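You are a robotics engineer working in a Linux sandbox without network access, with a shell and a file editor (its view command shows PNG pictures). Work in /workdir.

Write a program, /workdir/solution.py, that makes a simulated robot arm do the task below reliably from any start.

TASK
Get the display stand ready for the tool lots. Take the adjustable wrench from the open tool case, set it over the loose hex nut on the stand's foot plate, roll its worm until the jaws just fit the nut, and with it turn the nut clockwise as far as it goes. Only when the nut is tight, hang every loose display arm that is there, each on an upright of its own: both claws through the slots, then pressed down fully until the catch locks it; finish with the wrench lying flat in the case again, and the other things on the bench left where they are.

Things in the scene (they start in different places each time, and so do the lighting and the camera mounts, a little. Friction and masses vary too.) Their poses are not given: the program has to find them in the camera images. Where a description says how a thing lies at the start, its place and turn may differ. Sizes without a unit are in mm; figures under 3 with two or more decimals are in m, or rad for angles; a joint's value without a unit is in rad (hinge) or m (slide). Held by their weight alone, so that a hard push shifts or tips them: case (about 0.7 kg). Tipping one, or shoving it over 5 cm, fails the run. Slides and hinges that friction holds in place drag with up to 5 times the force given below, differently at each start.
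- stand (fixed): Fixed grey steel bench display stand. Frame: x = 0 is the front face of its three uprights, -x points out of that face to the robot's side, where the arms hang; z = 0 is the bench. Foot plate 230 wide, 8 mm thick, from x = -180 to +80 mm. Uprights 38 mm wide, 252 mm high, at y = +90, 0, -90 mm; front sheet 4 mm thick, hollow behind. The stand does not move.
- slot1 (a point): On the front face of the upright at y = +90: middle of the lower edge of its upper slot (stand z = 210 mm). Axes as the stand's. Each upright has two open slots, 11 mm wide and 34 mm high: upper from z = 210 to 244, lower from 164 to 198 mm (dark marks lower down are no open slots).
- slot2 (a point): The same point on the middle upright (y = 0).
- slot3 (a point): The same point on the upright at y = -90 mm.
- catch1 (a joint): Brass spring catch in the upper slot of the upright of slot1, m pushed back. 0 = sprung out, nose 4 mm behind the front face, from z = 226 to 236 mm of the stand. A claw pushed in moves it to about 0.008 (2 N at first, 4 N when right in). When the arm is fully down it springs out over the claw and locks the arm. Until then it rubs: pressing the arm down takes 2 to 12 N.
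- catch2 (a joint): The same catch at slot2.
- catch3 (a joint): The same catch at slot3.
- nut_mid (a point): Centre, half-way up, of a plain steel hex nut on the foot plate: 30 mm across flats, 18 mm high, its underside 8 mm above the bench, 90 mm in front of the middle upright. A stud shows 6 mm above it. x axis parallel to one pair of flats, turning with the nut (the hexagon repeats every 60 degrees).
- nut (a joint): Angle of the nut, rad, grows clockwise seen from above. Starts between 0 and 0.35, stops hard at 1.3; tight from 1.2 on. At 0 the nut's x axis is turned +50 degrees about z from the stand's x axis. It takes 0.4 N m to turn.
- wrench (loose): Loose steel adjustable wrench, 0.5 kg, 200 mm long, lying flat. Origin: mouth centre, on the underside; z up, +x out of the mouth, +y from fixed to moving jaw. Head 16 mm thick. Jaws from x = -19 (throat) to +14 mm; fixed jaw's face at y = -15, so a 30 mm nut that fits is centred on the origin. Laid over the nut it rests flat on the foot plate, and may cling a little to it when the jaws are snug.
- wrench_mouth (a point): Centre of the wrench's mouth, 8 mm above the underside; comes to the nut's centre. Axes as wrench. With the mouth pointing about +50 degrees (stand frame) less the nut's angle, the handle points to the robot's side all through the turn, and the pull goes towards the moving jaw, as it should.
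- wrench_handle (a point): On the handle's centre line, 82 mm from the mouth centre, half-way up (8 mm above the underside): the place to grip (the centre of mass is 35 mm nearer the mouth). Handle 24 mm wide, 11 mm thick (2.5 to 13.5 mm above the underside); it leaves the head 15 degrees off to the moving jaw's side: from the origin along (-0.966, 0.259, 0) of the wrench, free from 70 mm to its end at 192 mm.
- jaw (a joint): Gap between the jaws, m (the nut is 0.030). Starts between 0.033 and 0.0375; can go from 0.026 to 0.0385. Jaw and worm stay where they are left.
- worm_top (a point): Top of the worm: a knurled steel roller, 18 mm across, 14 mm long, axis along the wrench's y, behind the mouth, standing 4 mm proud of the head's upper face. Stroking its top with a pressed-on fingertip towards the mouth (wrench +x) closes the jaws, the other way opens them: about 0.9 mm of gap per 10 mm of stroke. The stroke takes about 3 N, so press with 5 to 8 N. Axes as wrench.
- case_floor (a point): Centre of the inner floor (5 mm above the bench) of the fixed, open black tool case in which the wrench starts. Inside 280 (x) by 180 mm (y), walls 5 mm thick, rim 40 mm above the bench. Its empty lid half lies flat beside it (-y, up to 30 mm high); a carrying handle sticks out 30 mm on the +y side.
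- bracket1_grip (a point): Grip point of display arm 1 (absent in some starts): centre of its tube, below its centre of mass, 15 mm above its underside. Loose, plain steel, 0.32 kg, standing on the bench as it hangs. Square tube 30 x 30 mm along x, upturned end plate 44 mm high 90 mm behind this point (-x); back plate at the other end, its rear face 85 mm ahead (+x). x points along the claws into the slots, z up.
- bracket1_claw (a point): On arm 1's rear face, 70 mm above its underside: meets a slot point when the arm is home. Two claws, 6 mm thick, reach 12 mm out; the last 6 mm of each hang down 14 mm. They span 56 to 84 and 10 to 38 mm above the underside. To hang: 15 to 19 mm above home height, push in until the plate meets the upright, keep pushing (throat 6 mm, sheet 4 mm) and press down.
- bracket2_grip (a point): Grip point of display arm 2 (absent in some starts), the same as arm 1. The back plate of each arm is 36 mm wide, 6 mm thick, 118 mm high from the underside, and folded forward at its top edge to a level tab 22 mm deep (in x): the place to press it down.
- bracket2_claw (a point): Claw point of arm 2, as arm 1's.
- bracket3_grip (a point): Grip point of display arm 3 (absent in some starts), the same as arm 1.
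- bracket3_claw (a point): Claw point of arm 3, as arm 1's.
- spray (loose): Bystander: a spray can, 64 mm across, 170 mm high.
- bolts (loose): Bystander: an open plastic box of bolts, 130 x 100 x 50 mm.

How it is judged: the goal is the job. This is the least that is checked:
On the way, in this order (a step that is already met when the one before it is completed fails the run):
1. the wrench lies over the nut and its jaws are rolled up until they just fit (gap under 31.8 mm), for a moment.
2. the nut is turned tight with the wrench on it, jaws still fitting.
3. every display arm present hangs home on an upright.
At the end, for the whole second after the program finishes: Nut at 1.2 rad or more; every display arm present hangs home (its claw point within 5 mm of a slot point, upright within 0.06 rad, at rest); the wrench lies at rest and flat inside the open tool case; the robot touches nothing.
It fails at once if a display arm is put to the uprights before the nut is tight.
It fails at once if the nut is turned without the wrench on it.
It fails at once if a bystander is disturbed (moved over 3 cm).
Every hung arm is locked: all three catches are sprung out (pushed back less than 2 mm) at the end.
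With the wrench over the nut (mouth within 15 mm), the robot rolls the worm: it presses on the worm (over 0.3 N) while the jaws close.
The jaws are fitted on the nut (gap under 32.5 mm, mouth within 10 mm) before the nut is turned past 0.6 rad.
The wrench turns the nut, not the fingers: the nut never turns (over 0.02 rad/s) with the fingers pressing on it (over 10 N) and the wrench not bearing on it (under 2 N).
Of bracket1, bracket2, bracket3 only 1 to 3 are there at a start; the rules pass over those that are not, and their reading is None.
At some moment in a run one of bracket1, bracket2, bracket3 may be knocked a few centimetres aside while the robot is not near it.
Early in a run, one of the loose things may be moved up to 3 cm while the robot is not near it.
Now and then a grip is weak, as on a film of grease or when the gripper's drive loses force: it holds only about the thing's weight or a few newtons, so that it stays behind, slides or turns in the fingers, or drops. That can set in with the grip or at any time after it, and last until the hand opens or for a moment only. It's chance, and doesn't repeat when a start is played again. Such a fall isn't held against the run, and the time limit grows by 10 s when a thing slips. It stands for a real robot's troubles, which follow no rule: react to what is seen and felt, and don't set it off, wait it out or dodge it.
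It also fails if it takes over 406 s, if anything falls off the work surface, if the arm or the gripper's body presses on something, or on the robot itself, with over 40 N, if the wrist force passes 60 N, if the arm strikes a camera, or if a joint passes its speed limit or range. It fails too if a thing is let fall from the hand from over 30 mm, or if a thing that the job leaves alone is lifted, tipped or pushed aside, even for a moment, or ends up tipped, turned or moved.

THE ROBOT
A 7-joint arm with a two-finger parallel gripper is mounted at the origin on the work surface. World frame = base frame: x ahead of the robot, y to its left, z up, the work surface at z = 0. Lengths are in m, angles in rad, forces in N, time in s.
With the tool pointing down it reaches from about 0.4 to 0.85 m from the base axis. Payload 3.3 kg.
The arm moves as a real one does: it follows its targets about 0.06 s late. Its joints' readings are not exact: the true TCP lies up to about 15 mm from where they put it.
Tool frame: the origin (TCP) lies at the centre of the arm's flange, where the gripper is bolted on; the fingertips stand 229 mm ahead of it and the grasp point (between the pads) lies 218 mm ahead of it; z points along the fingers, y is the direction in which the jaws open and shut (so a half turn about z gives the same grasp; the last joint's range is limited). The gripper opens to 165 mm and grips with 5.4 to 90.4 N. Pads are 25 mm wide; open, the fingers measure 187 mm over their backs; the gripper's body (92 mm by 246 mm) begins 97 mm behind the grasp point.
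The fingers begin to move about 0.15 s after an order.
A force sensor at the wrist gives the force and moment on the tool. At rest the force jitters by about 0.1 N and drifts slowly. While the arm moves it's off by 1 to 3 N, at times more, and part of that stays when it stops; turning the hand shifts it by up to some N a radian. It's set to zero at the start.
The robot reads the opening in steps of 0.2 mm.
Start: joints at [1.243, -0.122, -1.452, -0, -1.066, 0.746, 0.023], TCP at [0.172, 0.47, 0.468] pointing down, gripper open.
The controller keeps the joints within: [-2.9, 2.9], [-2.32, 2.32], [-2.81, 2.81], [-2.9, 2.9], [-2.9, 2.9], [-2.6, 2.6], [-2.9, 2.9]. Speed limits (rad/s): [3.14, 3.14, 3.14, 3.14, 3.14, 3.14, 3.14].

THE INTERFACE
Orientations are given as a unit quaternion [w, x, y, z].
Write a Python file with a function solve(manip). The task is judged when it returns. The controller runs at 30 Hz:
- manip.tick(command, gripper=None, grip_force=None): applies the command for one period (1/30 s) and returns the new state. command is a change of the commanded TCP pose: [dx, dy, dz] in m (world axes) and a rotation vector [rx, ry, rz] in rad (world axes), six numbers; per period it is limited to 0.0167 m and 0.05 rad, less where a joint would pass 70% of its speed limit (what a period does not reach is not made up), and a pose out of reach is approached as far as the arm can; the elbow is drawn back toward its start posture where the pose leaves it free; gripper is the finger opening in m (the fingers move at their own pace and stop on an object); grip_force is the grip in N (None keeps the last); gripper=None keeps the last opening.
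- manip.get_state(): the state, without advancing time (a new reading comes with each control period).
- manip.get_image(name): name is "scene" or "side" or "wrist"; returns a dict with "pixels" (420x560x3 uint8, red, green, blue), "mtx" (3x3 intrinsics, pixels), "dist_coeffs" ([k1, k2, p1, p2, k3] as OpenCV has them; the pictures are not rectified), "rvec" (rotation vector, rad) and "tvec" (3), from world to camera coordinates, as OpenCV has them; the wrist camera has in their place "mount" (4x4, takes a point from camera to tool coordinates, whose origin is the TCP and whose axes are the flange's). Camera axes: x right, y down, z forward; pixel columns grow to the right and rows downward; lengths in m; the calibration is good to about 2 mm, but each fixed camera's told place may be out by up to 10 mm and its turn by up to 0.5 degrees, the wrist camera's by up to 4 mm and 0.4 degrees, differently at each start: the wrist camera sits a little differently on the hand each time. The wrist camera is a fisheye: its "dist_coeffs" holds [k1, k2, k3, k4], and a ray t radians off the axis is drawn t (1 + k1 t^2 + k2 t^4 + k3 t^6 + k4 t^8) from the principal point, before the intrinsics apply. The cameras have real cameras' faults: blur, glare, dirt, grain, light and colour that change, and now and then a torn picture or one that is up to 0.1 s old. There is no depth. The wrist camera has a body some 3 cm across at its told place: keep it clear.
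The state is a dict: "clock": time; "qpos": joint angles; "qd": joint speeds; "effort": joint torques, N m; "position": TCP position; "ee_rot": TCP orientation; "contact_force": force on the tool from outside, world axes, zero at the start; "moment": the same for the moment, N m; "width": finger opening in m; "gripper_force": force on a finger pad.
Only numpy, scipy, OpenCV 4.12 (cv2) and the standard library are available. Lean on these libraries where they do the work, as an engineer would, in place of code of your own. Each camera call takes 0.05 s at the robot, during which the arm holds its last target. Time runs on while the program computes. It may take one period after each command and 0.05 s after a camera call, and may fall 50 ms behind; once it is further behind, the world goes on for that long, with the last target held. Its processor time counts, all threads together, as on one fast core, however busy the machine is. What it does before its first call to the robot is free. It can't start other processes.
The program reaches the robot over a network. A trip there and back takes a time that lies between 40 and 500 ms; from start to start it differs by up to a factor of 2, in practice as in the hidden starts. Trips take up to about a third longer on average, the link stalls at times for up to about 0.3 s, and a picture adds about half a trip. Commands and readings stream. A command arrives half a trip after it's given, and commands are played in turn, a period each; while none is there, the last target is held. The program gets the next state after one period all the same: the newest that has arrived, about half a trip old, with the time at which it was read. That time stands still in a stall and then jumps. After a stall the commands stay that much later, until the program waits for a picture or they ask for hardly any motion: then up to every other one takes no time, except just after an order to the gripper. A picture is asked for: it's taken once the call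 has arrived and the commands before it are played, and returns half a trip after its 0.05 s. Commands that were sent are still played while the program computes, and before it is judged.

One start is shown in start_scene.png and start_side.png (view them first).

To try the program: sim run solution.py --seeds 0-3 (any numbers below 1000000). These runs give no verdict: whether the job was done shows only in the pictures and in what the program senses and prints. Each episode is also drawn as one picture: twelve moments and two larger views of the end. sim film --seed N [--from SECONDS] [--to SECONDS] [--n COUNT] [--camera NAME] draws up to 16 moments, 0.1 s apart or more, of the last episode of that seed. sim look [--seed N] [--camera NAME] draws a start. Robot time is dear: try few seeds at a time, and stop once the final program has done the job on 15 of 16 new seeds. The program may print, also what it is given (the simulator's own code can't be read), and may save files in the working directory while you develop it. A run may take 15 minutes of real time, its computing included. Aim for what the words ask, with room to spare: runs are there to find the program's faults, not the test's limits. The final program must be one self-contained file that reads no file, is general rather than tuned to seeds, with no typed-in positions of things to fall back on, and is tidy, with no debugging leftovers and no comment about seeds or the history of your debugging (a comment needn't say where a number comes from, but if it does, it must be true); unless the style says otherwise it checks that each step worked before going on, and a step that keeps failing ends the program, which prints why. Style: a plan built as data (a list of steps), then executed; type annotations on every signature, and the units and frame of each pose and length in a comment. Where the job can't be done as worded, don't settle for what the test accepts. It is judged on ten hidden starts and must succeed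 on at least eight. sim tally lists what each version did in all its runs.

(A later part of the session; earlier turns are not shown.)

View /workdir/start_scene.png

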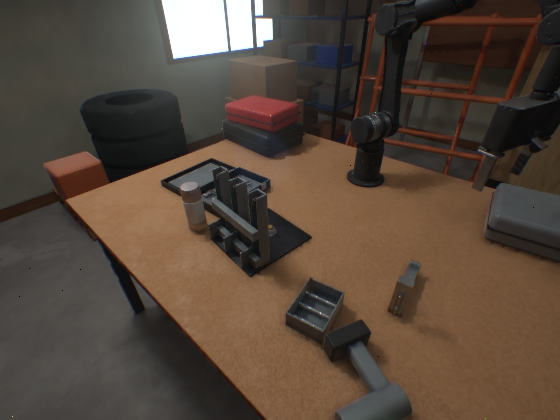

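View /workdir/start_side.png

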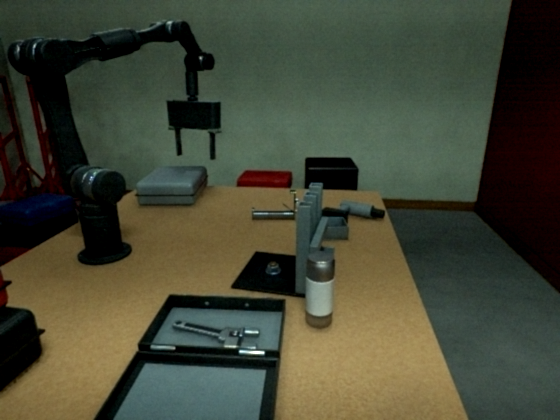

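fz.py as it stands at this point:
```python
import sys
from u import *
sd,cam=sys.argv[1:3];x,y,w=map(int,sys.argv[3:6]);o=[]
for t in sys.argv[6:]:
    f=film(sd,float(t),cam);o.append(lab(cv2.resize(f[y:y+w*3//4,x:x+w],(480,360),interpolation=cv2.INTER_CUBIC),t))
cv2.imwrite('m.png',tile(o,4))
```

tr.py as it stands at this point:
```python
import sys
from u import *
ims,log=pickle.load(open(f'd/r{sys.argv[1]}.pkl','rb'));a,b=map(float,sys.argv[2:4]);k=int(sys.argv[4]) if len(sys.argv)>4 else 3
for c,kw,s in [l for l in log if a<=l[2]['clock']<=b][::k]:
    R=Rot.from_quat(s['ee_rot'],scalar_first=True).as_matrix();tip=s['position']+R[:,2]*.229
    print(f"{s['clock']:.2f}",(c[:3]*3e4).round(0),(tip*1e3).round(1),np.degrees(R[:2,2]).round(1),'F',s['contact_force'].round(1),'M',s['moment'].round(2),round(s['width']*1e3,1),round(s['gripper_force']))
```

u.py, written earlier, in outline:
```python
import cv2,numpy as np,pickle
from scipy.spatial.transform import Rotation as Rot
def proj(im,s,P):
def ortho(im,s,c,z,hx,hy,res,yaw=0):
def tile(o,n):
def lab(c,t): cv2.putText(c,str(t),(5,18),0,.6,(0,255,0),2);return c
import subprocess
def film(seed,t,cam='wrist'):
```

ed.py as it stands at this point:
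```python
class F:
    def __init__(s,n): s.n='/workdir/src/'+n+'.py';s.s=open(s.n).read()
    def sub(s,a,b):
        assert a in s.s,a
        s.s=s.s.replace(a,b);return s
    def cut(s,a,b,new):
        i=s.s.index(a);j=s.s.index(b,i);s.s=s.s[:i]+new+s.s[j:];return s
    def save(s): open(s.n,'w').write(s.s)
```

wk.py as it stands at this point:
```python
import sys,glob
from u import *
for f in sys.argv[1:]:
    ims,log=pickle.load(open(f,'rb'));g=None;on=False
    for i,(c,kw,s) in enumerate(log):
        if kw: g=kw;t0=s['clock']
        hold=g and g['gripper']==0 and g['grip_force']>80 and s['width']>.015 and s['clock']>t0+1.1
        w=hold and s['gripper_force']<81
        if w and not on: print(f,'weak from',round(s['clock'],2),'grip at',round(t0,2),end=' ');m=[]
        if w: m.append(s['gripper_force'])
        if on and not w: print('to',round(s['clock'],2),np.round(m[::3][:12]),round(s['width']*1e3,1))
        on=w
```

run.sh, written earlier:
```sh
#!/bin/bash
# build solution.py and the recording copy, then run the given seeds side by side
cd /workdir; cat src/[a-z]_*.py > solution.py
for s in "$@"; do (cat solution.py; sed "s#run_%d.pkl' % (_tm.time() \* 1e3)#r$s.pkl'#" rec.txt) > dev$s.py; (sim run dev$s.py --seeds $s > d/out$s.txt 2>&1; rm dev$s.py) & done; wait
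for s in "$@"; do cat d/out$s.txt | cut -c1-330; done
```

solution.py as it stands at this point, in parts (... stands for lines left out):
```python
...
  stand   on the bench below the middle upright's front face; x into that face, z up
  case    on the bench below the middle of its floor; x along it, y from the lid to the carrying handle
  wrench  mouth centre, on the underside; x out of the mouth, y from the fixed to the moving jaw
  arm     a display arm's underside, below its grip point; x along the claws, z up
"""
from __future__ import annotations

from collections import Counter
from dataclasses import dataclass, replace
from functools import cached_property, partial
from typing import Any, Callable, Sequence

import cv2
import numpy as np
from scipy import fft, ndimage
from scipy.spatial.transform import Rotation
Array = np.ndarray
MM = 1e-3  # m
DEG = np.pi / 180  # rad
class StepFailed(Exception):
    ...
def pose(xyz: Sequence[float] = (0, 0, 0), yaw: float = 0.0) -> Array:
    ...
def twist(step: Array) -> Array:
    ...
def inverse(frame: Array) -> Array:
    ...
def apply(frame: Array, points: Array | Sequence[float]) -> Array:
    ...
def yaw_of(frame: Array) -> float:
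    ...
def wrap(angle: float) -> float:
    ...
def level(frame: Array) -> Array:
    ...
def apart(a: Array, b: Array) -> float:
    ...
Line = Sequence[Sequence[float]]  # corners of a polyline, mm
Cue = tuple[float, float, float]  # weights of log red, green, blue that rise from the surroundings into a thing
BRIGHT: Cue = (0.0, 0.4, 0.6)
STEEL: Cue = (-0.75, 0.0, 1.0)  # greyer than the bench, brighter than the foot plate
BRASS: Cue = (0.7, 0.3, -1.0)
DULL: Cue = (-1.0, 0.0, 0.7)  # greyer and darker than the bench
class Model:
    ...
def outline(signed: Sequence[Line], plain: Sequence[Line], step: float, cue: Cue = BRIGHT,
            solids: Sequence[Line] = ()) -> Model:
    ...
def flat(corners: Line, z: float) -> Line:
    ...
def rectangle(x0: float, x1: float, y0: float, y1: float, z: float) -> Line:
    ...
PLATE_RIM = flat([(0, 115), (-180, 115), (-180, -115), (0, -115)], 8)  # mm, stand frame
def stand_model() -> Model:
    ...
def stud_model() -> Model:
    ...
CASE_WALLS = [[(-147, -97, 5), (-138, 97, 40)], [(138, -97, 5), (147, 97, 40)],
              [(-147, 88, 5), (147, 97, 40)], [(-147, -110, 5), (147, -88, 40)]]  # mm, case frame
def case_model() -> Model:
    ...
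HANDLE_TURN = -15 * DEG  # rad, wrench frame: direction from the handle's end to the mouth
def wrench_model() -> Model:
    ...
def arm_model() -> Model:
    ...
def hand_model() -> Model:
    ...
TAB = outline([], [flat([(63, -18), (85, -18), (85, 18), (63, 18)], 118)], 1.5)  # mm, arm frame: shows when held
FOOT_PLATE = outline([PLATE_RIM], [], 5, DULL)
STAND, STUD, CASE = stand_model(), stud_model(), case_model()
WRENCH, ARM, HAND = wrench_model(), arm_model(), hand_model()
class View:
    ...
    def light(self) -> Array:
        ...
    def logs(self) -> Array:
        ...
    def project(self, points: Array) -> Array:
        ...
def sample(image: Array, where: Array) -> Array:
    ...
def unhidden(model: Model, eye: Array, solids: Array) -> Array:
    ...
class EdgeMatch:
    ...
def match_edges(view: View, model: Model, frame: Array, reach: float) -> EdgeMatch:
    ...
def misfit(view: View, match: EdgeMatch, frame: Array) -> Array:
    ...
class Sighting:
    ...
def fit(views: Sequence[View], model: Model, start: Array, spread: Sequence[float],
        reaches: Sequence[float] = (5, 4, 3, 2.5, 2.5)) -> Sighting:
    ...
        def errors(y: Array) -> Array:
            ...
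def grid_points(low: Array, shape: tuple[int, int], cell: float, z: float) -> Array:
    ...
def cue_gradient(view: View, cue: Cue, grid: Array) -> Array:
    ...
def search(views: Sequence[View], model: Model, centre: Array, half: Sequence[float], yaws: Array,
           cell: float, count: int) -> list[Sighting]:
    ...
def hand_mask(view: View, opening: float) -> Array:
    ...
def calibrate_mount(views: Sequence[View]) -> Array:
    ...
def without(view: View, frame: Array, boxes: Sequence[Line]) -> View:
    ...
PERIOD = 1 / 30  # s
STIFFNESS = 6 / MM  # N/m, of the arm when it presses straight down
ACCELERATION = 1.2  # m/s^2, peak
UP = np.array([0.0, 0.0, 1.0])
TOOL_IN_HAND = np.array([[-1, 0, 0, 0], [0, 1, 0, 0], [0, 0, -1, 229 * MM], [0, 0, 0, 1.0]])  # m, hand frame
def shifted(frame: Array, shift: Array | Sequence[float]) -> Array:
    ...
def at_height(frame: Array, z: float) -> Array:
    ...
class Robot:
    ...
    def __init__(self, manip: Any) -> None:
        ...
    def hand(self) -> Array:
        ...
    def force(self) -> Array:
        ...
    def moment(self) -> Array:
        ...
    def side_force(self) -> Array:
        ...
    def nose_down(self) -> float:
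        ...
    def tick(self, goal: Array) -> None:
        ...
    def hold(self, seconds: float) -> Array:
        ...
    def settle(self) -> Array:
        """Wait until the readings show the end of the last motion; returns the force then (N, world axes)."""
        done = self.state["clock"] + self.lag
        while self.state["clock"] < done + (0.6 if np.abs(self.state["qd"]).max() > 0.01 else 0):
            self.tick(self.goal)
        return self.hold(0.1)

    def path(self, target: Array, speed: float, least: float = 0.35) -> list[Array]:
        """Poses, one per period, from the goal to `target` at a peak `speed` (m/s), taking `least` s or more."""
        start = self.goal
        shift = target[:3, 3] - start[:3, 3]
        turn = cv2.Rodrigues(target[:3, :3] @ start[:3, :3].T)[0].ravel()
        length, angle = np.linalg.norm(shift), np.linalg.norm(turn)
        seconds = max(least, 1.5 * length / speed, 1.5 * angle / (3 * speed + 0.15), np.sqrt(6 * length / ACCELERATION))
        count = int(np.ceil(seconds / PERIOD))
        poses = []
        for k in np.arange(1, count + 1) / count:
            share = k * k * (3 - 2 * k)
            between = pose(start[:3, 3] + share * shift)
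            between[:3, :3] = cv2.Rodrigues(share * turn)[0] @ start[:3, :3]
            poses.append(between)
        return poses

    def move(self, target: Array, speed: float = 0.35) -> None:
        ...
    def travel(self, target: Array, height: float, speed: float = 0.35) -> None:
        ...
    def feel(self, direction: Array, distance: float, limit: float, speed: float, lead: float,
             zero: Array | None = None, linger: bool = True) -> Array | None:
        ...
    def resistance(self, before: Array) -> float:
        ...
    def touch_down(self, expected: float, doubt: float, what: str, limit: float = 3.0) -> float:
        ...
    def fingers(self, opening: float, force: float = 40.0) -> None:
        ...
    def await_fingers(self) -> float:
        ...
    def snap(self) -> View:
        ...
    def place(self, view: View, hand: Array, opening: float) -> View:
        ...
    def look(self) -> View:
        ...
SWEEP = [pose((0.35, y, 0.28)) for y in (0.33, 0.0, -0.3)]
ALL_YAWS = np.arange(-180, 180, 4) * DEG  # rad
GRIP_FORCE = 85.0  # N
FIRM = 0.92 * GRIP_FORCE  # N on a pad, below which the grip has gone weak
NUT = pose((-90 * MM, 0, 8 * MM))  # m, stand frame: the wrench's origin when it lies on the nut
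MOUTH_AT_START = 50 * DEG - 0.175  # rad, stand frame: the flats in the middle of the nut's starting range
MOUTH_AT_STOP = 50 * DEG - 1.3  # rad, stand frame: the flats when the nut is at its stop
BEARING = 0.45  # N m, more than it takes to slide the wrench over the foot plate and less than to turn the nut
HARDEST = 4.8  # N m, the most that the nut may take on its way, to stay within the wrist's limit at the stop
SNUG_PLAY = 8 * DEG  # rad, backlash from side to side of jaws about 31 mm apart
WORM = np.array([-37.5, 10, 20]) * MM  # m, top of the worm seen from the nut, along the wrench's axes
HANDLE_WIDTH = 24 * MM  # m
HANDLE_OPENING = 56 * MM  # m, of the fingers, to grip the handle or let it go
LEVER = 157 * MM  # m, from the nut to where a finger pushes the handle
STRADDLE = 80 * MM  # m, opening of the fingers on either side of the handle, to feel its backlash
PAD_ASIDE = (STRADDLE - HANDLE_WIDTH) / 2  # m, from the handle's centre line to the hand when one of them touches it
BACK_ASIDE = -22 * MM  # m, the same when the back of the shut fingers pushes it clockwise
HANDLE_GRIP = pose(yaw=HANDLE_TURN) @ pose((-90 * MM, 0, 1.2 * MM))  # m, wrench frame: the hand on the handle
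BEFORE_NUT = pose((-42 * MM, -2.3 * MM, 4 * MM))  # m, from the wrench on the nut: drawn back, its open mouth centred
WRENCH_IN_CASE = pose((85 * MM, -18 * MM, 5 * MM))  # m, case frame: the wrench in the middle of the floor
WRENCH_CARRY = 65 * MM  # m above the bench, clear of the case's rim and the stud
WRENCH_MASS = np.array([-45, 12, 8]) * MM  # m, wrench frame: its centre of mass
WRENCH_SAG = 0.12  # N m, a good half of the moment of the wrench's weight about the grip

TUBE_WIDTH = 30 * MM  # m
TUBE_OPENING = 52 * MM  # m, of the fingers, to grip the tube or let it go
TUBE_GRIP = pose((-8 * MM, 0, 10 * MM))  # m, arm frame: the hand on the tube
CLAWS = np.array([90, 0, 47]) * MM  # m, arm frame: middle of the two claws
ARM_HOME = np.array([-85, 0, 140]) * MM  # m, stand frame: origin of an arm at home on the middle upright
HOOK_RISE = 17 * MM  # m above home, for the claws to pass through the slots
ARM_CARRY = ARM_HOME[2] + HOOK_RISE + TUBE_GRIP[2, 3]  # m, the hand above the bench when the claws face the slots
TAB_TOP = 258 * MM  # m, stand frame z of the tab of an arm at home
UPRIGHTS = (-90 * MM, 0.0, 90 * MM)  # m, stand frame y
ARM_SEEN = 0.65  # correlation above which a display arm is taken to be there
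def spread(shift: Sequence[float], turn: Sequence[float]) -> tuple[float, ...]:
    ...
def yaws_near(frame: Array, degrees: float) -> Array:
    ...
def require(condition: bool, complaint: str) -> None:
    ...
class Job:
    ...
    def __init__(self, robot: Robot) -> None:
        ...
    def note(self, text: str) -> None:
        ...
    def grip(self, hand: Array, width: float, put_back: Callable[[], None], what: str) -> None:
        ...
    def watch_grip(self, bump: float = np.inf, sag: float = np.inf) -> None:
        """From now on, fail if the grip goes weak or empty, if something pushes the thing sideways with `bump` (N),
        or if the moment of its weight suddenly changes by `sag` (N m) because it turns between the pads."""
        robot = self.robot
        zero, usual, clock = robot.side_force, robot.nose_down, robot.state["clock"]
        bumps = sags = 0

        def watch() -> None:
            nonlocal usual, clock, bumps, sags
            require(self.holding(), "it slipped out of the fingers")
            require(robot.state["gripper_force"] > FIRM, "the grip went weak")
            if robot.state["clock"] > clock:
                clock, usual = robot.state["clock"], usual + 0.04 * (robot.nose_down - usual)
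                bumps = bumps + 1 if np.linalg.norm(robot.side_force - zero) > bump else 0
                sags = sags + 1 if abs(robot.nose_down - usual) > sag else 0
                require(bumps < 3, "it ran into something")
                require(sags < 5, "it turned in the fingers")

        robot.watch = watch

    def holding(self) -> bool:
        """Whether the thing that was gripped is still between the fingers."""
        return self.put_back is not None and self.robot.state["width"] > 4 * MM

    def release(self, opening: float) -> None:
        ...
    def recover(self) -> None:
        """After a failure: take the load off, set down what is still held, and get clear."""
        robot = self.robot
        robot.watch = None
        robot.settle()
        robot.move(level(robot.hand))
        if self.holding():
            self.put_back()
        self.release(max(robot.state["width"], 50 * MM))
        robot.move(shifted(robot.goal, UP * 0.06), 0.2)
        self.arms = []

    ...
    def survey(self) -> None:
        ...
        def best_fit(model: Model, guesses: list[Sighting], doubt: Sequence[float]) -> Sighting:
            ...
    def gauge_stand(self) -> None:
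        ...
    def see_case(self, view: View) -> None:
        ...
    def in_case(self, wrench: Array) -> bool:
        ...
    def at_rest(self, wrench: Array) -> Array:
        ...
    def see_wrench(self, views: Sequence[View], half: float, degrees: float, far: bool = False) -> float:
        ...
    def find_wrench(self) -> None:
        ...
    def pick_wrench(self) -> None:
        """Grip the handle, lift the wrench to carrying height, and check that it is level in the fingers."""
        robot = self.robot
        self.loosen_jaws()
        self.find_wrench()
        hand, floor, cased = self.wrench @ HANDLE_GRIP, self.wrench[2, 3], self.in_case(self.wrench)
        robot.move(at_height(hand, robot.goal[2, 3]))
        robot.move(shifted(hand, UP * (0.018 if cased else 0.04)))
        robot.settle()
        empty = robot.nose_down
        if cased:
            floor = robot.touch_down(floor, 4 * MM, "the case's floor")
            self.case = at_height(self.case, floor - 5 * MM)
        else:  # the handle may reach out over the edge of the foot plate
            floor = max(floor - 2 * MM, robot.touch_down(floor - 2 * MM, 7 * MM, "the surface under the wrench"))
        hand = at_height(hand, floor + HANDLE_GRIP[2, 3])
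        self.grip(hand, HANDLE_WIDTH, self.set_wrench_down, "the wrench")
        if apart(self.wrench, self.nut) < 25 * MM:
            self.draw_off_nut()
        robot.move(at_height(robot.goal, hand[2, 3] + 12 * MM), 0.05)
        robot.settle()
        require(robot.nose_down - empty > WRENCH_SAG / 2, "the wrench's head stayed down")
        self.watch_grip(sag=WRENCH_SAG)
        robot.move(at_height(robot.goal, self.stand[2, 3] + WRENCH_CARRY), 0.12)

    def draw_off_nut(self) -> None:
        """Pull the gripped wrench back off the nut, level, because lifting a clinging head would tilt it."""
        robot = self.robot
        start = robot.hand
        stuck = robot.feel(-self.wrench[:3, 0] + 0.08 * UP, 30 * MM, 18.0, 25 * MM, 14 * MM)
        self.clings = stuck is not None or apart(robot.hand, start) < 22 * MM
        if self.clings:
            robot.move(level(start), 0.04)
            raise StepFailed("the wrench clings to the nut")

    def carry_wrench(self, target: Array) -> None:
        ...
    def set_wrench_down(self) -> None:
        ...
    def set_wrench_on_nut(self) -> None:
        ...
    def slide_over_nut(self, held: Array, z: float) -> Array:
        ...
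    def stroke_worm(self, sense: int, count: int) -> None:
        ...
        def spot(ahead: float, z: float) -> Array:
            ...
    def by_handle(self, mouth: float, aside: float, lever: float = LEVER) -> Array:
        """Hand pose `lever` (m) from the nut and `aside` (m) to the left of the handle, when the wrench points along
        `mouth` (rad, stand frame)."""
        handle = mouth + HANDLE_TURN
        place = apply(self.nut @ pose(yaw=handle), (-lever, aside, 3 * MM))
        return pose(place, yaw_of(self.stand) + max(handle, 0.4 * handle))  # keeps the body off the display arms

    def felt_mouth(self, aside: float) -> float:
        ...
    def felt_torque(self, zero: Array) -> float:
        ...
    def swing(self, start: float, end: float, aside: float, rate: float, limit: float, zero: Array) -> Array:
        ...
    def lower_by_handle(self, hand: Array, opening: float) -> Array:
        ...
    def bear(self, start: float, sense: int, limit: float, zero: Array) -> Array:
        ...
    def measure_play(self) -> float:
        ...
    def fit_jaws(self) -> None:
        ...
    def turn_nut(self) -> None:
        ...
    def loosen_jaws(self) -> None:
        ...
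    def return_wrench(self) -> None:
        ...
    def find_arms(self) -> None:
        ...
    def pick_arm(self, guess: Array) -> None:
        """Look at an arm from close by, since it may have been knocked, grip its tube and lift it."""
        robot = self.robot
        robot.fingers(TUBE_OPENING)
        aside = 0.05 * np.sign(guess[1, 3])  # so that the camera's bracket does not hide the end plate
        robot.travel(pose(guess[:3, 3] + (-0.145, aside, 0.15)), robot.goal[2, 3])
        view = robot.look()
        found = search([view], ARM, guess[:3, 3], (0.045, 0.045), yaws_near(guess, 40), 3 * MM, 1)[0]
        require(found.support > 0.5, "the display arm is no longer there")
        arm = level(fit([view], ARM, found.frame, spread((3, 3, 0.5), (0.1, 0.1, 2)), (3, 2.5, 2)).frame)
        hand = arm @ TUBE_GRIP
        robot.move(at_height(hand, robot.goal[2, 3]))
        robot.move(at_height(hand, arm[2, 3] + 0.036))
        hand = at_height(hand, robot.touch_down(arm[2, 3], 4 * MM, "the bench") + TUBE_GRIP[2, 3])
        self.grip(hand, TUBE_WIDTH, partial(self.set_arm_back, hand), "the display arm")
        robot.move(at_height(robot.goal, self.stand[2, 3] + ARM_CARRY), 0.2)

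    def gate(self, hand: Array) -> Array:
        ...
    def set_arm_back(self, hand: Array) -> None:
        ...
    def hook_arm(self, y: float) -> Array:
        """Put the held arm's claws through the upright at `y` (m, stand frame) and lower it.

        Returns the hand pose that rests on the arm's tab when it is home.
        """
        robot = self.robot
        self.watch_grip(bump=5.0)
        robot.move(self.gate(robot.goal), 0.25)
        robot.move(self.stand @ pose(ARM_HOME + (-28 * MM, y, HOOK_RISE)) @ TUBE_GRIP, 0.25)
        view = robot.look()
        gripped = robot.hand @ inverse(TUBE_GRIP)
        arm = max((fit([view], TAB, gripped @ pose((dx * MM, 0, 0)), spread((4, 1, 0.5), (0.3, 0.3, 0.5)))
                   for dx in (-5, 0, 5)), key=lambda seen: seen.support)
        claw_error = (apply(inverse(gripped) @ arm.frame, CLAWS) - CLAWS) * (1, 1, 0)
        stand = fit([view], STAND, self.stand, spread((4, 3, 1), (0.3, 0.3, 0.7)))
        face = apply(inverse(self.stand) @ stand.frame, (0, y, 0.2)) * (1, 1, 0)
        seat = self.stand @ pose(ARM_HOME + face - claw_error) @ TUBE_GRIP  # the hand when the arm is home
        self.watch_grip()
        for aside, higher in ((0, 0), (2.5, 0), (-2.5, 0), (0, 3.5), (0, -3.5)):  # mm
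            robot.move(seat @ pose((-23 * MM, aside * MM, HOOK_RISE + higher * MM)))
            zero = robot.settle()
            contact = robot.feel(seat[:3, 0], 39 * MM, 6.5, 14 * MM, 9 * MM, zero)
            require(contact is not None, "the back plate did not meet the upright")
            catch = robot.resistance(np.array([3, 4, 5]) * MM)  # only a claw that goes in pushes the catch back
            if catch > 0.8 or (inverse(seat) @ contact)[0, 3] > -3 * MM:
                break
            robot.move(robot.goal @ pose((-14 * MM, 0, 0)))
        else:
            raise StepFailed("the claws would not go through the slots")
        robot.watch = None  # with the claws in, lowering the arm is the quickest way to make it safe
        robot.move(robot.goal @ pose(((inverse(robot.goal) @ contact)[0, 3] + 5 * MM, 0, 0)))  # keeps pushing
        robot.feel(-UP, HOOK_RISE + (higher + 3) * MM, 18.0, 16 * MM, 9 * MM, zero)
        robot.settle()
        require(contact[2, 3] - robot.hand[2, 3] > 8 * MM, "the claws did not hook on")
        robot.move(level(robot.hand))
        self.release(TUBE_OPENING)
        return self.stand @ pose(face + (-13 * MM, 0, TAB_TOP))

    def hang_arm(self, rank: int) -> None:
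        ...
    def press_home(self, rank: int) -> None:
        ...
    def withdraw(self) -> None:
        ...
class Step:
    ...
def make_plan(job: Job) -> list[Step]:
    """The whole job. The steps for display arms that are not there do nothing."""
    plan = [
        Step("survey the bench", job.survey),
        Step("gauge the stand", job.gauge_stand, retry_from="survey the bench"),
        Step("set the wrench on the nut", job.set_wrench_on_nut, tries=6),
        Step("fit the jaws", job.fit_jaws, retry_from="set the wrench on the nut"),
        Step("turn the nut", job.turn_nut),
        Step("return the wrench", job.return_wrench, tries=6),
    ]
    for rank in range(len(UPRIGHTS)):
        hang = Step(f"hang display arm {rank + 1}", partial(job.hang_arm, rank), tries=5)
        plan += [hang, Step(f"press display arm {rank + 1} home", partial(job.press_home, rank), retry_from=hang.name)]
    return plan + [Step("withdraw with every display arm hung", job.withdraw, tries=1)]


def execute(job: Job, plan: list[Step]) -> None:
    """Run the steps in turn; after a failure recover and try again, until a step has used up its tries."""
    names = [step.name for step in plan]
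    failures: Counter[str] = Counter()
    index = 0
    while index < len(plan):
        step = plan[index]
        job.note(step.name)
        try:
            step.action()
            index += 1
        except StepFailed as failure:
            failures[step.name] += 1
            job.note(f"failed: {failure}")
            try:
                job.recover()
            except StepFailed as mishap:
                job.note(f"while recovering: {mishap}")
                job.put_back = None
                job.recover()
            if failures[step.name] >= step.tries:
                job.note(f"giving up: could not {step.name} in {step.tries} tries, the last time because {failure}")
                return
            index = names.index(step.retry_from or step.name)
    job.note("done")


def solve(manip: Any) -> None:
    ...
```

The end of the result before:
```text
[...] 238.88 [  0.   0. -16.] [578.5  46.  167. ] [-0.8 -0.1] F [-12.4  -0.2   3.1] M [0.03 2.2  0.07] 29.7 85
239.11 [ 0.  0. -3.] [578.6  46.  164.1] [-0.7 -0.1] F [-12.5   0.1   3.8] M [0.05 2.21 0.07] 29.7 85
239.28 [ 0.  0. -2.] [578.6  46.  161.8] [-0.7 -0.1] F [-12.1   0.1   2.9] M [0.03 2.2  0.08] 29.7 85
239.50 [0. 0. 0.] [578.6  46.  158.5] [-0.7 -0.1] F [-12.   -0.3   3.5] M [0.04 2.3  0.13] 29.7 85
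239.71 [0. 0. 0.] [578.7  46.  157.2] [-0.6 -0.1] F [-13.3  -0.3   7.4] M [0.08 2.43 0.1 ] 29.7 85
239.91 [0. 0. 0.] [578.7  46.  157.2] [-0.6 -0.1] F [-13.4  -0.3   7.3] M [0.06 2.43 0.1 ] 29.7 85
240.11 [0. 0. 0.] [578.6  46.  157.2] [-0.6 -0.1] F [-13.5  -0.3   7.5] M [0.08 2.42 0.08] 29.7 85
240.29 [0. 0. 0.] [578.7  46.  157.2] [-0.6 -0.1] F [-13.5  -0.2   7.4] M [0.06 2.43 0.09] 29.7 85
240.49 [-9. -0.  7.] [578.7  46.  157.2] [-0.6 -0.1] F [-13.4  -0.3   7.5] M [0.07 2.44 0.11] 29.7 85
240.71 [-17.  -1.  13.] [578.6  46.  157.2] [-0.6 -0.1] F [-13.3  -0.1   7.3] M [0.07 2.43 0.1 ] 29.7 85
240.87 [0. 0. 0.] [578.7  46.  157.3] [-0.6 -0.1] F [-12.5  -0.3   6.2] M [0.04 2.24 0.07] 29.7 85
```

```bash
cd /workdir && python3 fz.py 108 wrist 220 130 160 160 191 193.5 195.7; cp m.png m1.png; python3 fz.py 108 scene 200 150 300 160 191 195.7 200; python3 -c "
import cv2,numpy as np;cv2.imwrite('m.png',np.vstack([cv2.imread('m1.png'),cv2.imread('m.png')]))"; python3 tr.py 108 190.5 193.5 4 | cut -c1-130; python3 tr.py 108 227 230 6 | cut -c1-130
```

View /workdir/m.png

```text
190.57 [0. 0. 0.] [374.7 400.3 201.9] [-0.1 -0.1] F [ 0.6  0.3 -1.2] M [-0.01 -0.02  0.  ] 52.0 0
190.71 [0. 0. 0.] [374.5 400.1 174.1] [-0.1 -0. ] F [ 0.9 -1.7 -1.9] M [-0.02  0.   -0.01] 52.0 0
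191.29 [18. -6.  0.] [375.  400.1 157. ] [0. 0.] F [ 0.1 -0.9 -0.3] M [-0.02 -0.02  0.01] 52.0 0
191.42 [135. -45.   0.] [375.  400.1 157. ] [0. 0.] F [-0.  -0.9 -0.5] M [-0.  0. -0.] 52.0 0
191.55 [209. -70.   0.] [375.  400.1 157. ] [0. 0.] F [-0.  -0.7 -0.6] M [-0.01  0.02 -0.01] 52.0 0
191.64 [241. -81.   0.] [375.9 399.1 156.1] [-0.1 -0. ] F [-0.3 -0.7 -1. ] M [ 0.04  0.12 -0.01] 52.0 0
191.82 [231. -78.   0.] [394.6 392.3 155.2] [-0.  0.] F [ 1.2 -0.9  0.6] M [-0.04 -0.15  0.01] 52.0 0
191.96 [177. -60.   0.] [417.6 384.5 156. ] [-0.2 -0.1] F [-3.3 -1.6 -0.3] M [-0.03  0.02 -0.  ] 52.0 0
192.09 [ 81. -27.   0.] [451.  375.2 156. ] [-0.   0.1] F [-0.2 -2.7  1.3] M [ 0.03 -0.03 -0.  ] 52.0 0
192.22 [  0.   0. -54.] [480.8 364.3 155.8] [-0.   0.1] F [ 2.1 -1.7  0.1] M [-0.01 -0.03 -0.01] 52.0 0
192.36 [   0.    0. -162.] [508.7 353.5 155.7] [ 0. -0.] F [ 1.1 -1.2 -1.2] M [-0.02 -0.09 -0.  ] 52.0 0
192.44 [   0.    0. -217.] [518.  350.4 155.8] [ 0. -0.] F [ 1.3 -2.2 -1.6] M [-0.06 -0.14  0.  ] 52.0 0
192.61 [   0.    0. -217.] [521.5 350.1 154.6] [0. 0.] F [ 0.1 -1.   2.5] M [-0.05  0.02 -0.  ] 52.0 0
192.75 [   0.    0. -162.] [522.  351.2 135.6] [0.2 0.1] F [-0.7  1.5  1. ] M [-0.01  0.01 -0.  ] 52.0 0
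192.88 [  0.   0. -54.] [520.7 350.9 108. ] [ 0. -0.] F [-1.3 -1.1 -1.3] M [-0.03  0.   -0.01] 52.0 0
193.02 [0. 0. 0.] [520.1 350.8  76.2] [-0.1 -0.1] F [ 0.6 -2.1 -1.6] M [-0.    0.   -0.01] 52.0 0
193.11 [0. 0. 0.] [519.8 350.6  58.6] [-0.1 -0.1] F [ 0.9 -1.4 -2.6] M [-0.03 -0.01  0.  ] 52.0 0
193.30 [0. 0. 0.] [519.5 350.4  41.5] [-0.1 -0.1] F [ 0.2 -0.2 -1.2] M [-0.01  0.02  0.  ] 52.0 0
193.38 [0. 0. 0.] [520.  350.7  41.6] [-0.1 -0.1] F [ 0.6  0.4 -0.5] M [ 0.02 -0.06 -0.01] 52.0 0
227.02 [  0.   0. -22.] [446.8 452.9  25.9] [-0. -0.] F [ 0.6 -0.5  0.1] M [ 0.   -0.02 -0.01] 52.0 0
227.20 [  0.   0. -22.] [446.6 452.7  21.7] [-0. -0.] F [ 0.5 -0.5 -0.4] M [ 0.01  0.01 -0.  ] 52.0 0
227.41 [ 0.  0. -4.] [446.7 452.9  19. ] [-0. -0.] F [ 0.2 -0.4  0.2] M [ 0.   -0.01 -0.01] 52.0 0
227.59 [ 0.  0. -8.] [446.6 452.8  14.8] [-0. -0.] F [ 0.8 -1.  -1.3] M [-0.02  0.   -0.01] 52.0 0
227.82 [ 0.  0. -8.] [446.6 452.8  11.4] [-0. -0.] F [ 0.3 -0.2 -0.8] M [-0.   -0.01 -0.01] 52.0 0
227.99 [ 0.  0. -8.] [446.6 452.7  10.1] [-0. -0.] F [ 0.7 -0.8 -0.5] M [-0.01 -0.01  0.01] 52.0 0
228.21 [ 0.  0. -8.] [446.6 452.7   8.4] [-0. -0.] F [ 0.5 -0.6 -0.6] M [-0.   -0.01 -0.01] 52.0 0
228.38 [0. 0. 8.] [446.6 452.7   7.7] [-0. -0.] F [ 0.3 -0.8  3.9] M [-0.01 -0.   -0.02] 52.0 2
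228.62 [ 0.  0. 14.] [446.7 452.7   7.6] [-0.  -0.1] F [-1.2 -1.8 11. ] M [-0.05  0.25  0.01] 52.0 6
228.82 [ 2. -1. 29.] [446.8 452.7   7.6] [-0. -0.] F [-1.3 -2.1 11.7] M [-0.09  0.3   0.03] 52.0 6
229.02 [ 2. -1. 29.] [446.7 452.7   7.7] [-0.  -0.1] F [-0.2 -1.2  9.7] M [ 0.14  0.05 -0.01] 52.0 5
229.20 [0. 0. 0.] [446.1 452.    8.4] [-0.1 -0.1] F [ 0.3 -0.2 -0.3] M [-0.    0.01  0.  ] 52.0 0
229.42 [0. 0. 0.] [447.2 452.3  16.5] [-0. -0.] F [0.1 0.4 0.7] M [ 0.   -0.01 -0.  ] 52.0 0
229.62 [0. 0. 0.] [447.1 451.9  18. ] [-0.  -0.1] F [ 0.4 -2.3 -2.4] M [-0.25 -0.18  0.  ] 33.6 0
229.82 [0. 0. 0.] [446.4 450.8  18.1] [-0.2 -0.2] F [-0.2 -0.3 -1.6] M [-0.08 -0.02  0.  ] 29.7 85
```

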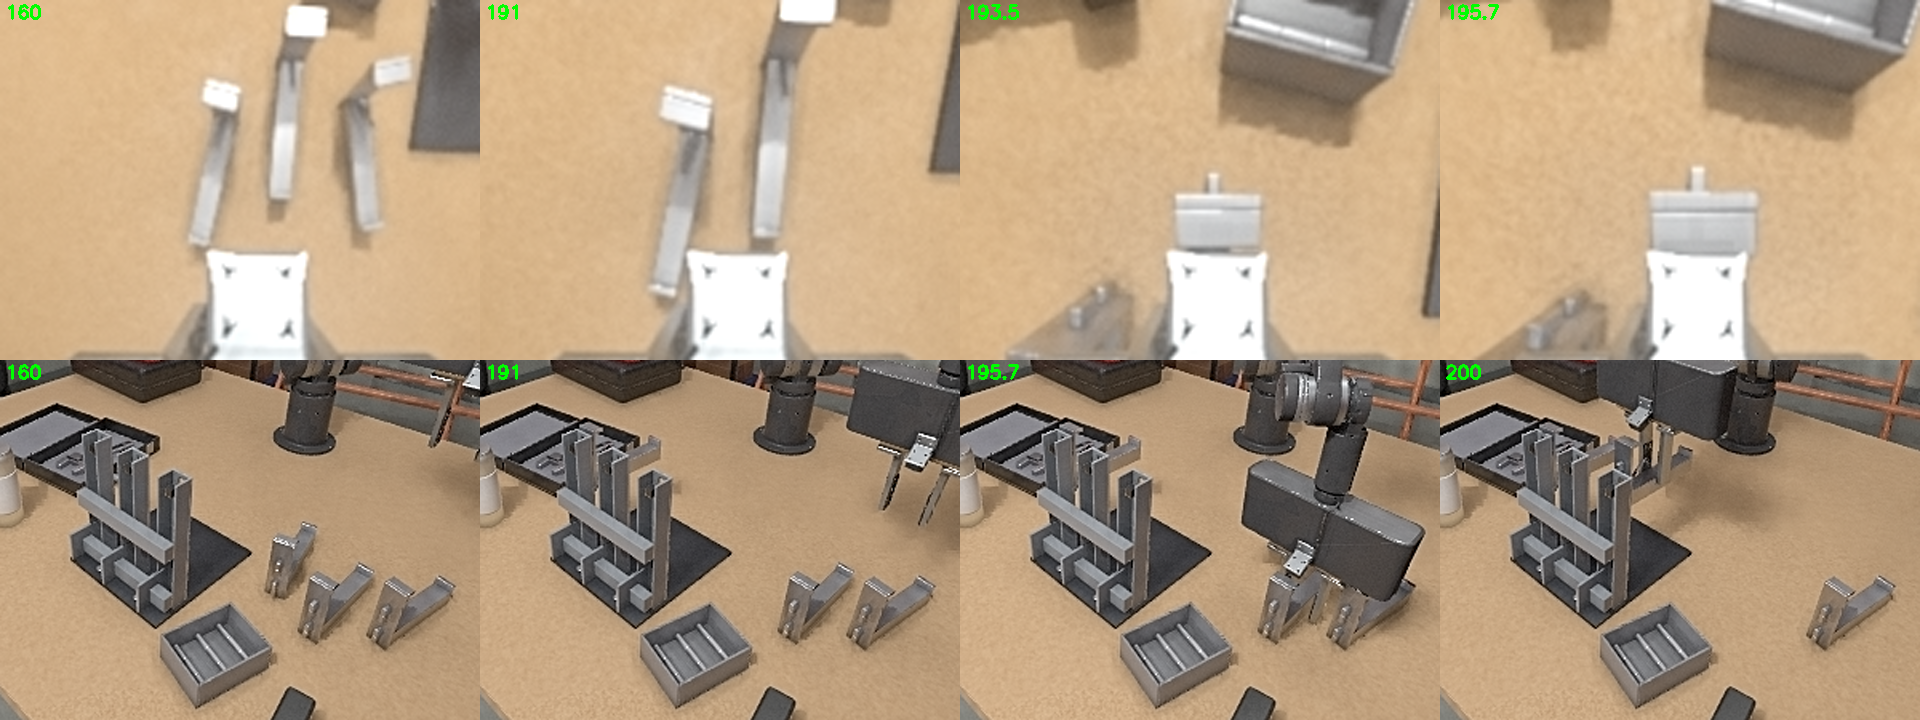

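```bash
cd /workdir && cat > t6.py <<'E'
from u import *
o=[]
for sd,t in ((100,24.0),(100,25.3),(107,128.8),(107,130.2),(111,97.0),(111,98.3),(111,115.3),(111,116.7)):
    f=film(sd,t,'side');o.append(lab(cv2.resize(f[190:415,130:430],(480,360),interpolation=cv2.INTER_CUBIC),f'{sd} {t}'))
cv2.imwrite('m.png',tile(o,4))
E
python3 t6.py
```

View /workdir/m.png

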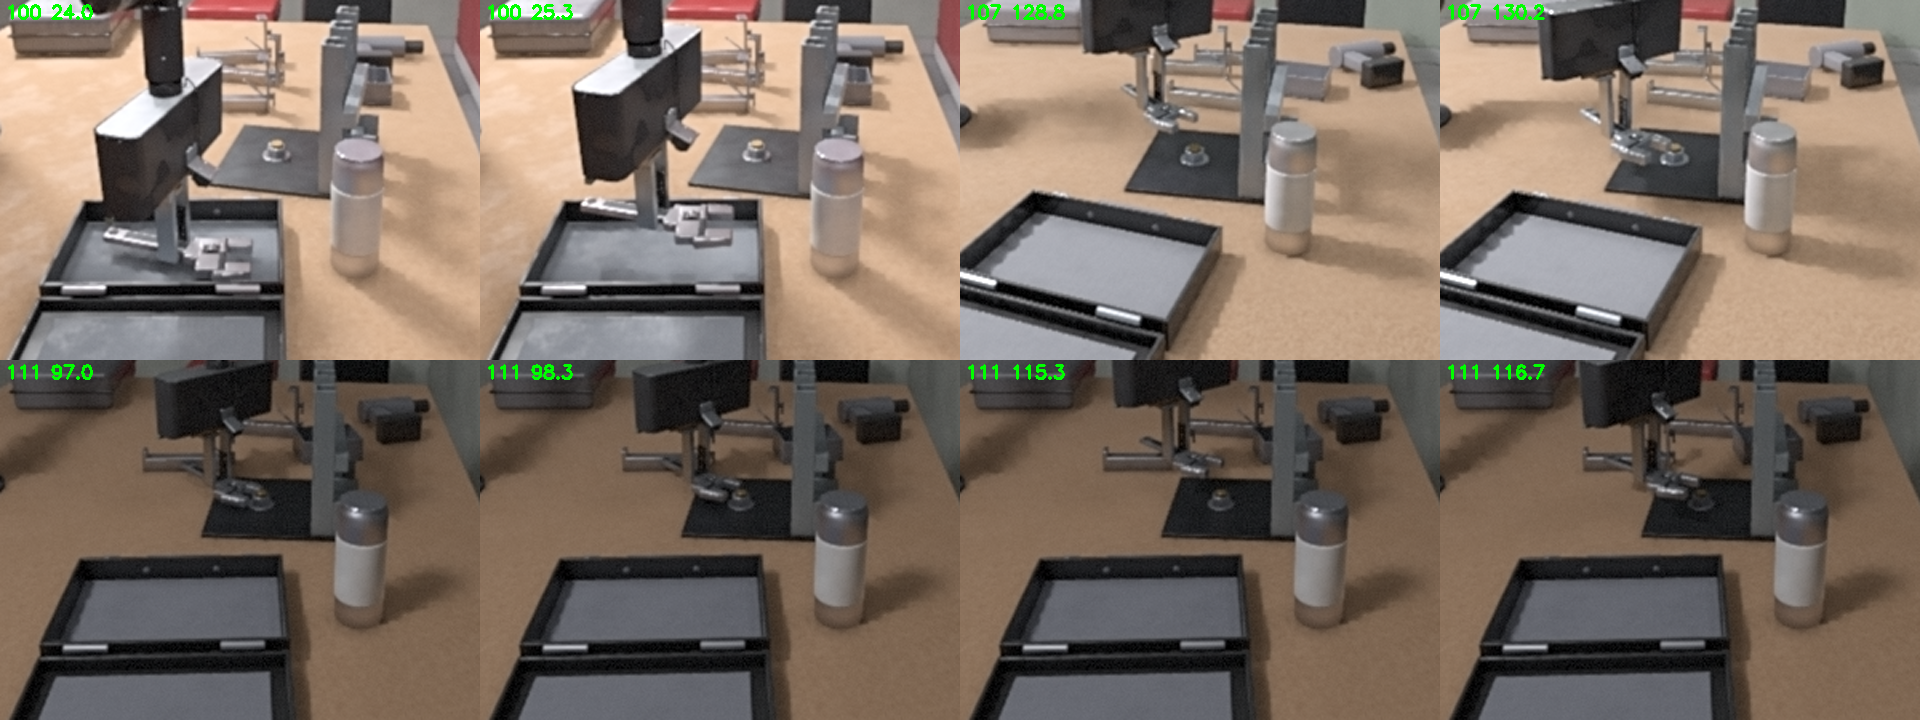

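```bash
cd /workdir && cp solution.py d/v20.py && python3 - <<'E'
from ed import F
F('a_geom').sub("from collections import Counter","from collections import Counter, deque").save()
F('d_robot').sub('''    def path(self''','''    def steady_nose_down(self) -> float:
        """`nose_down` (N m) once the last motion has ended, over several readings."""
        self.settle()
        moments = []
        for _ in range(7):
            self.tick(self.goal)
            moments.append(self.nose_down)
        return float(np.median(moments))

    def path(self''').save()
f=F('e_job')
f.cut('''        zero, usual, clock =''','''        robot.watch = watch''','''        zero, clock, bumps = robot.side_force, robot.state["clock"], 0
        moments: deque[float] = deque(maxlen=30)

        def watch() -> None:
            nonlocal clock, bumps
            require(self.holding(), "it slipped out of the fingers")
            require(robot.state["gripper_force"] > FIRM, "the grip went weak")
            if robot.state["clock"] > clock:
                clock = robot.state["clock"]
                bumps = bumps + 1 if np.linalg.norm(robot.side_force - zero) > bump else 0
                require(bumps < 3, "it ran into something")
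                moments.append(robot.nose_down)
                change = np.abs(np.array(moments)[-5:] - np.median(moments))
                require(change.min() < sag, "it turned in the fingers")

''')
f.sub('''        robot.settle()
        empty = robot.nose_down
''','''        empty = robot.steady_nose_down()
''').sub('''        robot.settle()
        require(robot.nose_down - empty >''','''        require(robot.steady_nose_down() - empty >''')
f.sub("0.08 * UP, 30 * MM","0.08 * UP, 34 * MM").sub("start) < 22 * MM","start) < 26 * MM")
f.sub("-42 * MM, -2.3 * MM","-42 * MM, -3 * MM")
f.sub("(-lever, aside, 3 * MM))","(-lever, aside, 6 * MM))  # the body passes over a tab")
f.sub('''TUBE_WIDTH = 30 * MM  # m
''','''TUBE_WIDTH = 30 * MM  # m, and as high
''')
f.sub('''TUBE_GRIP = pose((-8 * MM, 0, 10 * MM))  # m, arm frame: the hand on the tube
''','''TUBE_GRIP = pose((-8 * MM, 0, 12.5 * MM))  # m, arm frame: the hand on the tube, its body above a neighbour's tab
''')
f.sub('''        robot.fingers(TUBE_OPENING)
        aside''','''        robot.fingers(0.0)
        aside''')
f.sub('''since it may have been knocked, grip its tube and lift it.''','''since it may have been knocked, feel its tube's height, grip it and lift it.''')
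f.cut('''        robot.move(at_height(hand, arm[2, 3] + 0.036))''','''        self.grip(hand, TUBE_WIDTH''','''        robot.move(at_height(hand, arm[2, 3] + TUBE_WIDTH + 9 * MM))
        top = robot.touch_down(arm[2, 3] + TUBE_WIDTH, 5 * MM, "the tube")
        hand = at_height(hand, top - TUBE_WIDTH + TUBE_GRIP[2, 3])
        for opening in (TUBE_OPENING, 43 * MM, 37 * MM):  # narrower if a finger comes down on a close neighbour
            robot.move(at_height(hand, top + 4 * MM))
            robot.fingers(opening)
            robot.await_fingers()
            if robot.feel(-UP, robot.goal[2, 3] - hand[2, 3], 6.0, 22 * MM, 7 * MM, robot.hold(0.1)) is None:
                break
        else:
            raise StepFailed("there is no room for the fingers beside the tube")
''')
f.sub("claw_error = (apply(inverse(gripped) @ arm.frame, CLAWS) - CLAWS) * (1, 1, 0)","claw_error = (apply(inverse(gripped) @ arm.frame, CLAWS) - CLAWS) * (0, 1, 0)  # m, sideways; depth is felt")
f.cut('''            catch = robot.resistance''','''                break
            robot.move(robot.goal @ pose((-14''','''            if robot.resistance(np.array([3, 4, 5]) * MM) > 1.0:  # only a claw that goes in pushes the catch back
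''')
f.sub('''require(bumps < 3''','''require(bumps < 3''')
f.sub("(0, 3.5), (0, -3.5)):","(0, 3.5), (0, -3.5)):")
f.sub('''job.withdraw, tries=1)''','''job.withdraw, tries=1)''').sub("could not {step.name} in {step.tries} tries, the last time because {failure}","could not {step.name} (try {step.tries} of {step.tries}) because {failure}")
f.save()
E
awk 'length>120{print FILENAME":"FNR}' src/*.py; ./run.sh 108 111 | grep -v -E "search (WRENCH|CASE)|fit (WRENCH|CASE)" | cut -c1-160; python3 wk.py d/r108.pkl d/r111.pkl
```

```text
seed 108: ran (248.55 s, 1.07 s of it while the program computed)
  peaks (forces smoothed over 0.04 s; joint_speed as a share of its limit): {'wrist_N': 33.54, 'joint_speed': 0.37}
  printed:
       0.0 s  survey the bench
             search FOOT_PLATE [(1.03, 680, 40, -2), (0.72, 510, -345, 8)]
       6.4 s  gauge the stand
             fit STAND 0.61 moved [1.7, 0.0, 0.4, -0.1, 0.0, -0.3]
      14.2 s  set the wrench on the nut
             fit STUD 0.49 moved [-3.5, -2.1, -0.0, 0.0, -0.0, -0.0]
      37.7 s  fit the jaws
      66.8 s  backlash 8.8 degrees
      90.6 s  backlash 1.4 degrees
      90.6 s  turn the nut
     106.8 s  wrench turned to -28.8 degrees, torque from 2.4 to 3.6 N m
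     106.8 s  return the wrench
     149.9 s  the wrench is seen lying in the case
     149.9 s  hang display arm 1
             search ARM [(0.97, 480, 242, 10), (0.95, 520, 350, -4), (0.91, 460, 446, -14), (0.52, 576, 342, -10), (0.49, 592, 6, 10), (0.46, 588, 150, -4)]
     156.9 s  3 loose display arm(s)
             search ARM [(0.93, 483, 242, 10), (0.45, 435, 233, 16)]
             fit ARM 0.41 moved [3.0, 1.6, 0.1, -0.0, 0.0, 0.6]
             fit TAB 0.59 moved [2.8, 0.3, -0.0, -0.0, 0.0, 0.1]
             fit TAB 0.6 moved [-2.0, 0.2, -0.1, -0.0, 0.0, 0.1]
             fit TAB 0.53 moved [0.2, 0.2, 0.0, -0.0, -0.0, 0.1]
             fit STAND 0.48 moved [-0.8, 0.0, 0.4, -0.3, 0.1, -0.5]
             catch 175.1 2.22 way 27.8
     179.4 s  press display arm 1 home
     185.5 s  tab pressed to +0.2 mm of its home height
     185.5 s  hang display arm 2
             search ARM [(0.95, 526, 350, -4), (0.63, 565, 344, -8)]
             fit ARM 0.46 moved [2.7, 0.2, 0.1, -0.0, 0.0, 0.3]
             fit TAB 0.69 moved [2.4, -0.2, 0.0, 0.0, 0.0, -0.0]
             fit TAB 0.68 moved [-2.0, -0.2, 0.0, 0.0, -0.0, -0.0]
             fit TAB 0.62 moved [-0.1, -0.1, 0.0, 0.0, 0.0, 0.0]
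             fit STAND 0.49 moved [-1.9, 2.1, 0.2, -0.2, -0.4, -0.3]
             catch 205.6 2.27 way 31.5
     209.6 s  press display arm 2 home
     215.7 s  tab pressed to +0.3 mm of its home height
     215.7 s  hang display arm 3
             search ARM [(0.92, 457, 449, -14), (0.52, 505, 437, -16)]
             fit ARM 0.55 moved [-3.7, 1.3, -0.0, -0.0, -0.0, 0.5]
             fit TAB 0.71 moved [1.3, -0.9, -0.0, 0.2, 0.0, -0.3]
             fit TAB 0.92 moved [0.9, -0.9, -0.0, 0.2, 0.0, -0.4]
             fit TAB 0.78 moved [0.1, -1.0, 0.0, 0.2, -0.0, -0.3]
             fit STAND 0.32 moved [-3.0, 1.8, 0.5, -0.3, -0.1, 0.7]
             catch 235.6 2.45 way 21.0
     239.8 s  press display arm 3 home
     246.0 s  tab pressed to +0.3 mm of its home height
     246.0 s  withdraw with every display arm hung
     246.9 s  done
seed 108 drawn, picture: /workdir/pics/film_38_108.png
1 run
seed 111: ran (196.67 s, 1.11 s of it while the program computed)
  peaks (forces smoothed over 0.04 s; joint_speed as a share of its limit): {'wrist_N': 27.66, 'joint_speed': 0.4}
  printed:
       0.0 s  survey the bench
             search FOOT_PLATE [(1.05, 685, -5, 2), (0.77, 555, -355, 10)]
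       5.9 s  gauge the stand
             fit STAND 0.58 moved [-1.5, -1.7, -0.1, -0.1, -0.4, -0.1]
      12.8 s  set the wrench on the nut
             fit STUD 0.54 moved [1.4, 0.8, 0.0, -0.0, 0.0, 0.0]
      33.4 s  fit the jaws
      60.2 s  backlash 3.0 degrees
      60.2 s  turn the nut
      73.6 s  wrench turned to -31.4 degrees, torque from 1.3 to 2.5 N m
      73.6 s  return the wrench
      99.3 s  failed: the wrench's head stayed down
     105.0 s  return the wrench
     129.7 s  the wrench is seen lying in the case
     129.7 s  hang display arm 1
             search ARM [(0.92, 544, 378, -5), (0.76, 416, 158, 7), (0.48, 588, 378, 1), (0.45, 592, 94, 1), (0.43, 620, 370, -7), (0.41, 460, 162, 1)]
     136.2 s  2 loose display arm(s)
             search ARM [(0.86, 416, 158, 7), (0.56, 458, 164, 7)]
             fit ARM 0.43 moved [-1.9, 2.0, -0.0, 0.0, -0.0, -0.9]
             fit TAB 0.81 moved [0.6, 0.8, -0.1, -0.1, 0.0, 0.2]
             fit TAB 0.9 moved [-0.1, 0.8, -0.1, -0.1, 0.0, 0.3]
             fit TAB 0.58 moved [0.3, 0.8, -0.1, -0.1, 0.0, 0.3]
             fit STAND 0.39 moved [1.9, -1.6, -1.5, -0.6, -0.8, 0.0]
             catch 152.6 2.28 way 19.4
     156.1 s  press display arm 1 home
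     161.9 s  tab pressed to +0.1 mm of its home height
     161.9 s  hang display arm 2
             search ARM [(0.87, 544, 381, -7), (0.5, 511, 384, 1)]
             fit ARM 0.39 moved [-2.4, 1.3, -0.0, 0.0, -0.0, 0.5]
             fit TAB 0.75 moved [-0.0, 0.6, -0.1, -0.1, 0.0, 0.2]
             fit TAB 0.9 moved [-0.8, 0.6, -0.1, -0.1, 0.0, 0.3]
             fit TAB 0.67 moved [-1.0, 0.7, -0.1, -0.1, 0.0, 0.3]
             fit STAND 0.39 moved [0.4, 0.2, -1.1, -0.2, -0.3, 0.7]
             catch 180.0 2.27 way 20.9
     183.5 s  press display arm 2 home
     189.3 s  tab pressed to +0.1 mm of its home height
     189.3 s  hang display arm 3
             search ARM [(0.47, 592, 94, 1), (0.38, 704, 306, 29), (0.34, 552, 26, -65), (0.33, 732, 298, 61), (0.32, 604, -34, 5), (0.3, 336, -46, 57)]
     194.1 s  0 loose display arm(s)
     194.1 s  press display arm 3 home
     194.1 s  withdraw with every display arm hung
     195.1 s  done
seed 111 drawn, picture: /workdir/pics/film_39_111.png
1 run
```

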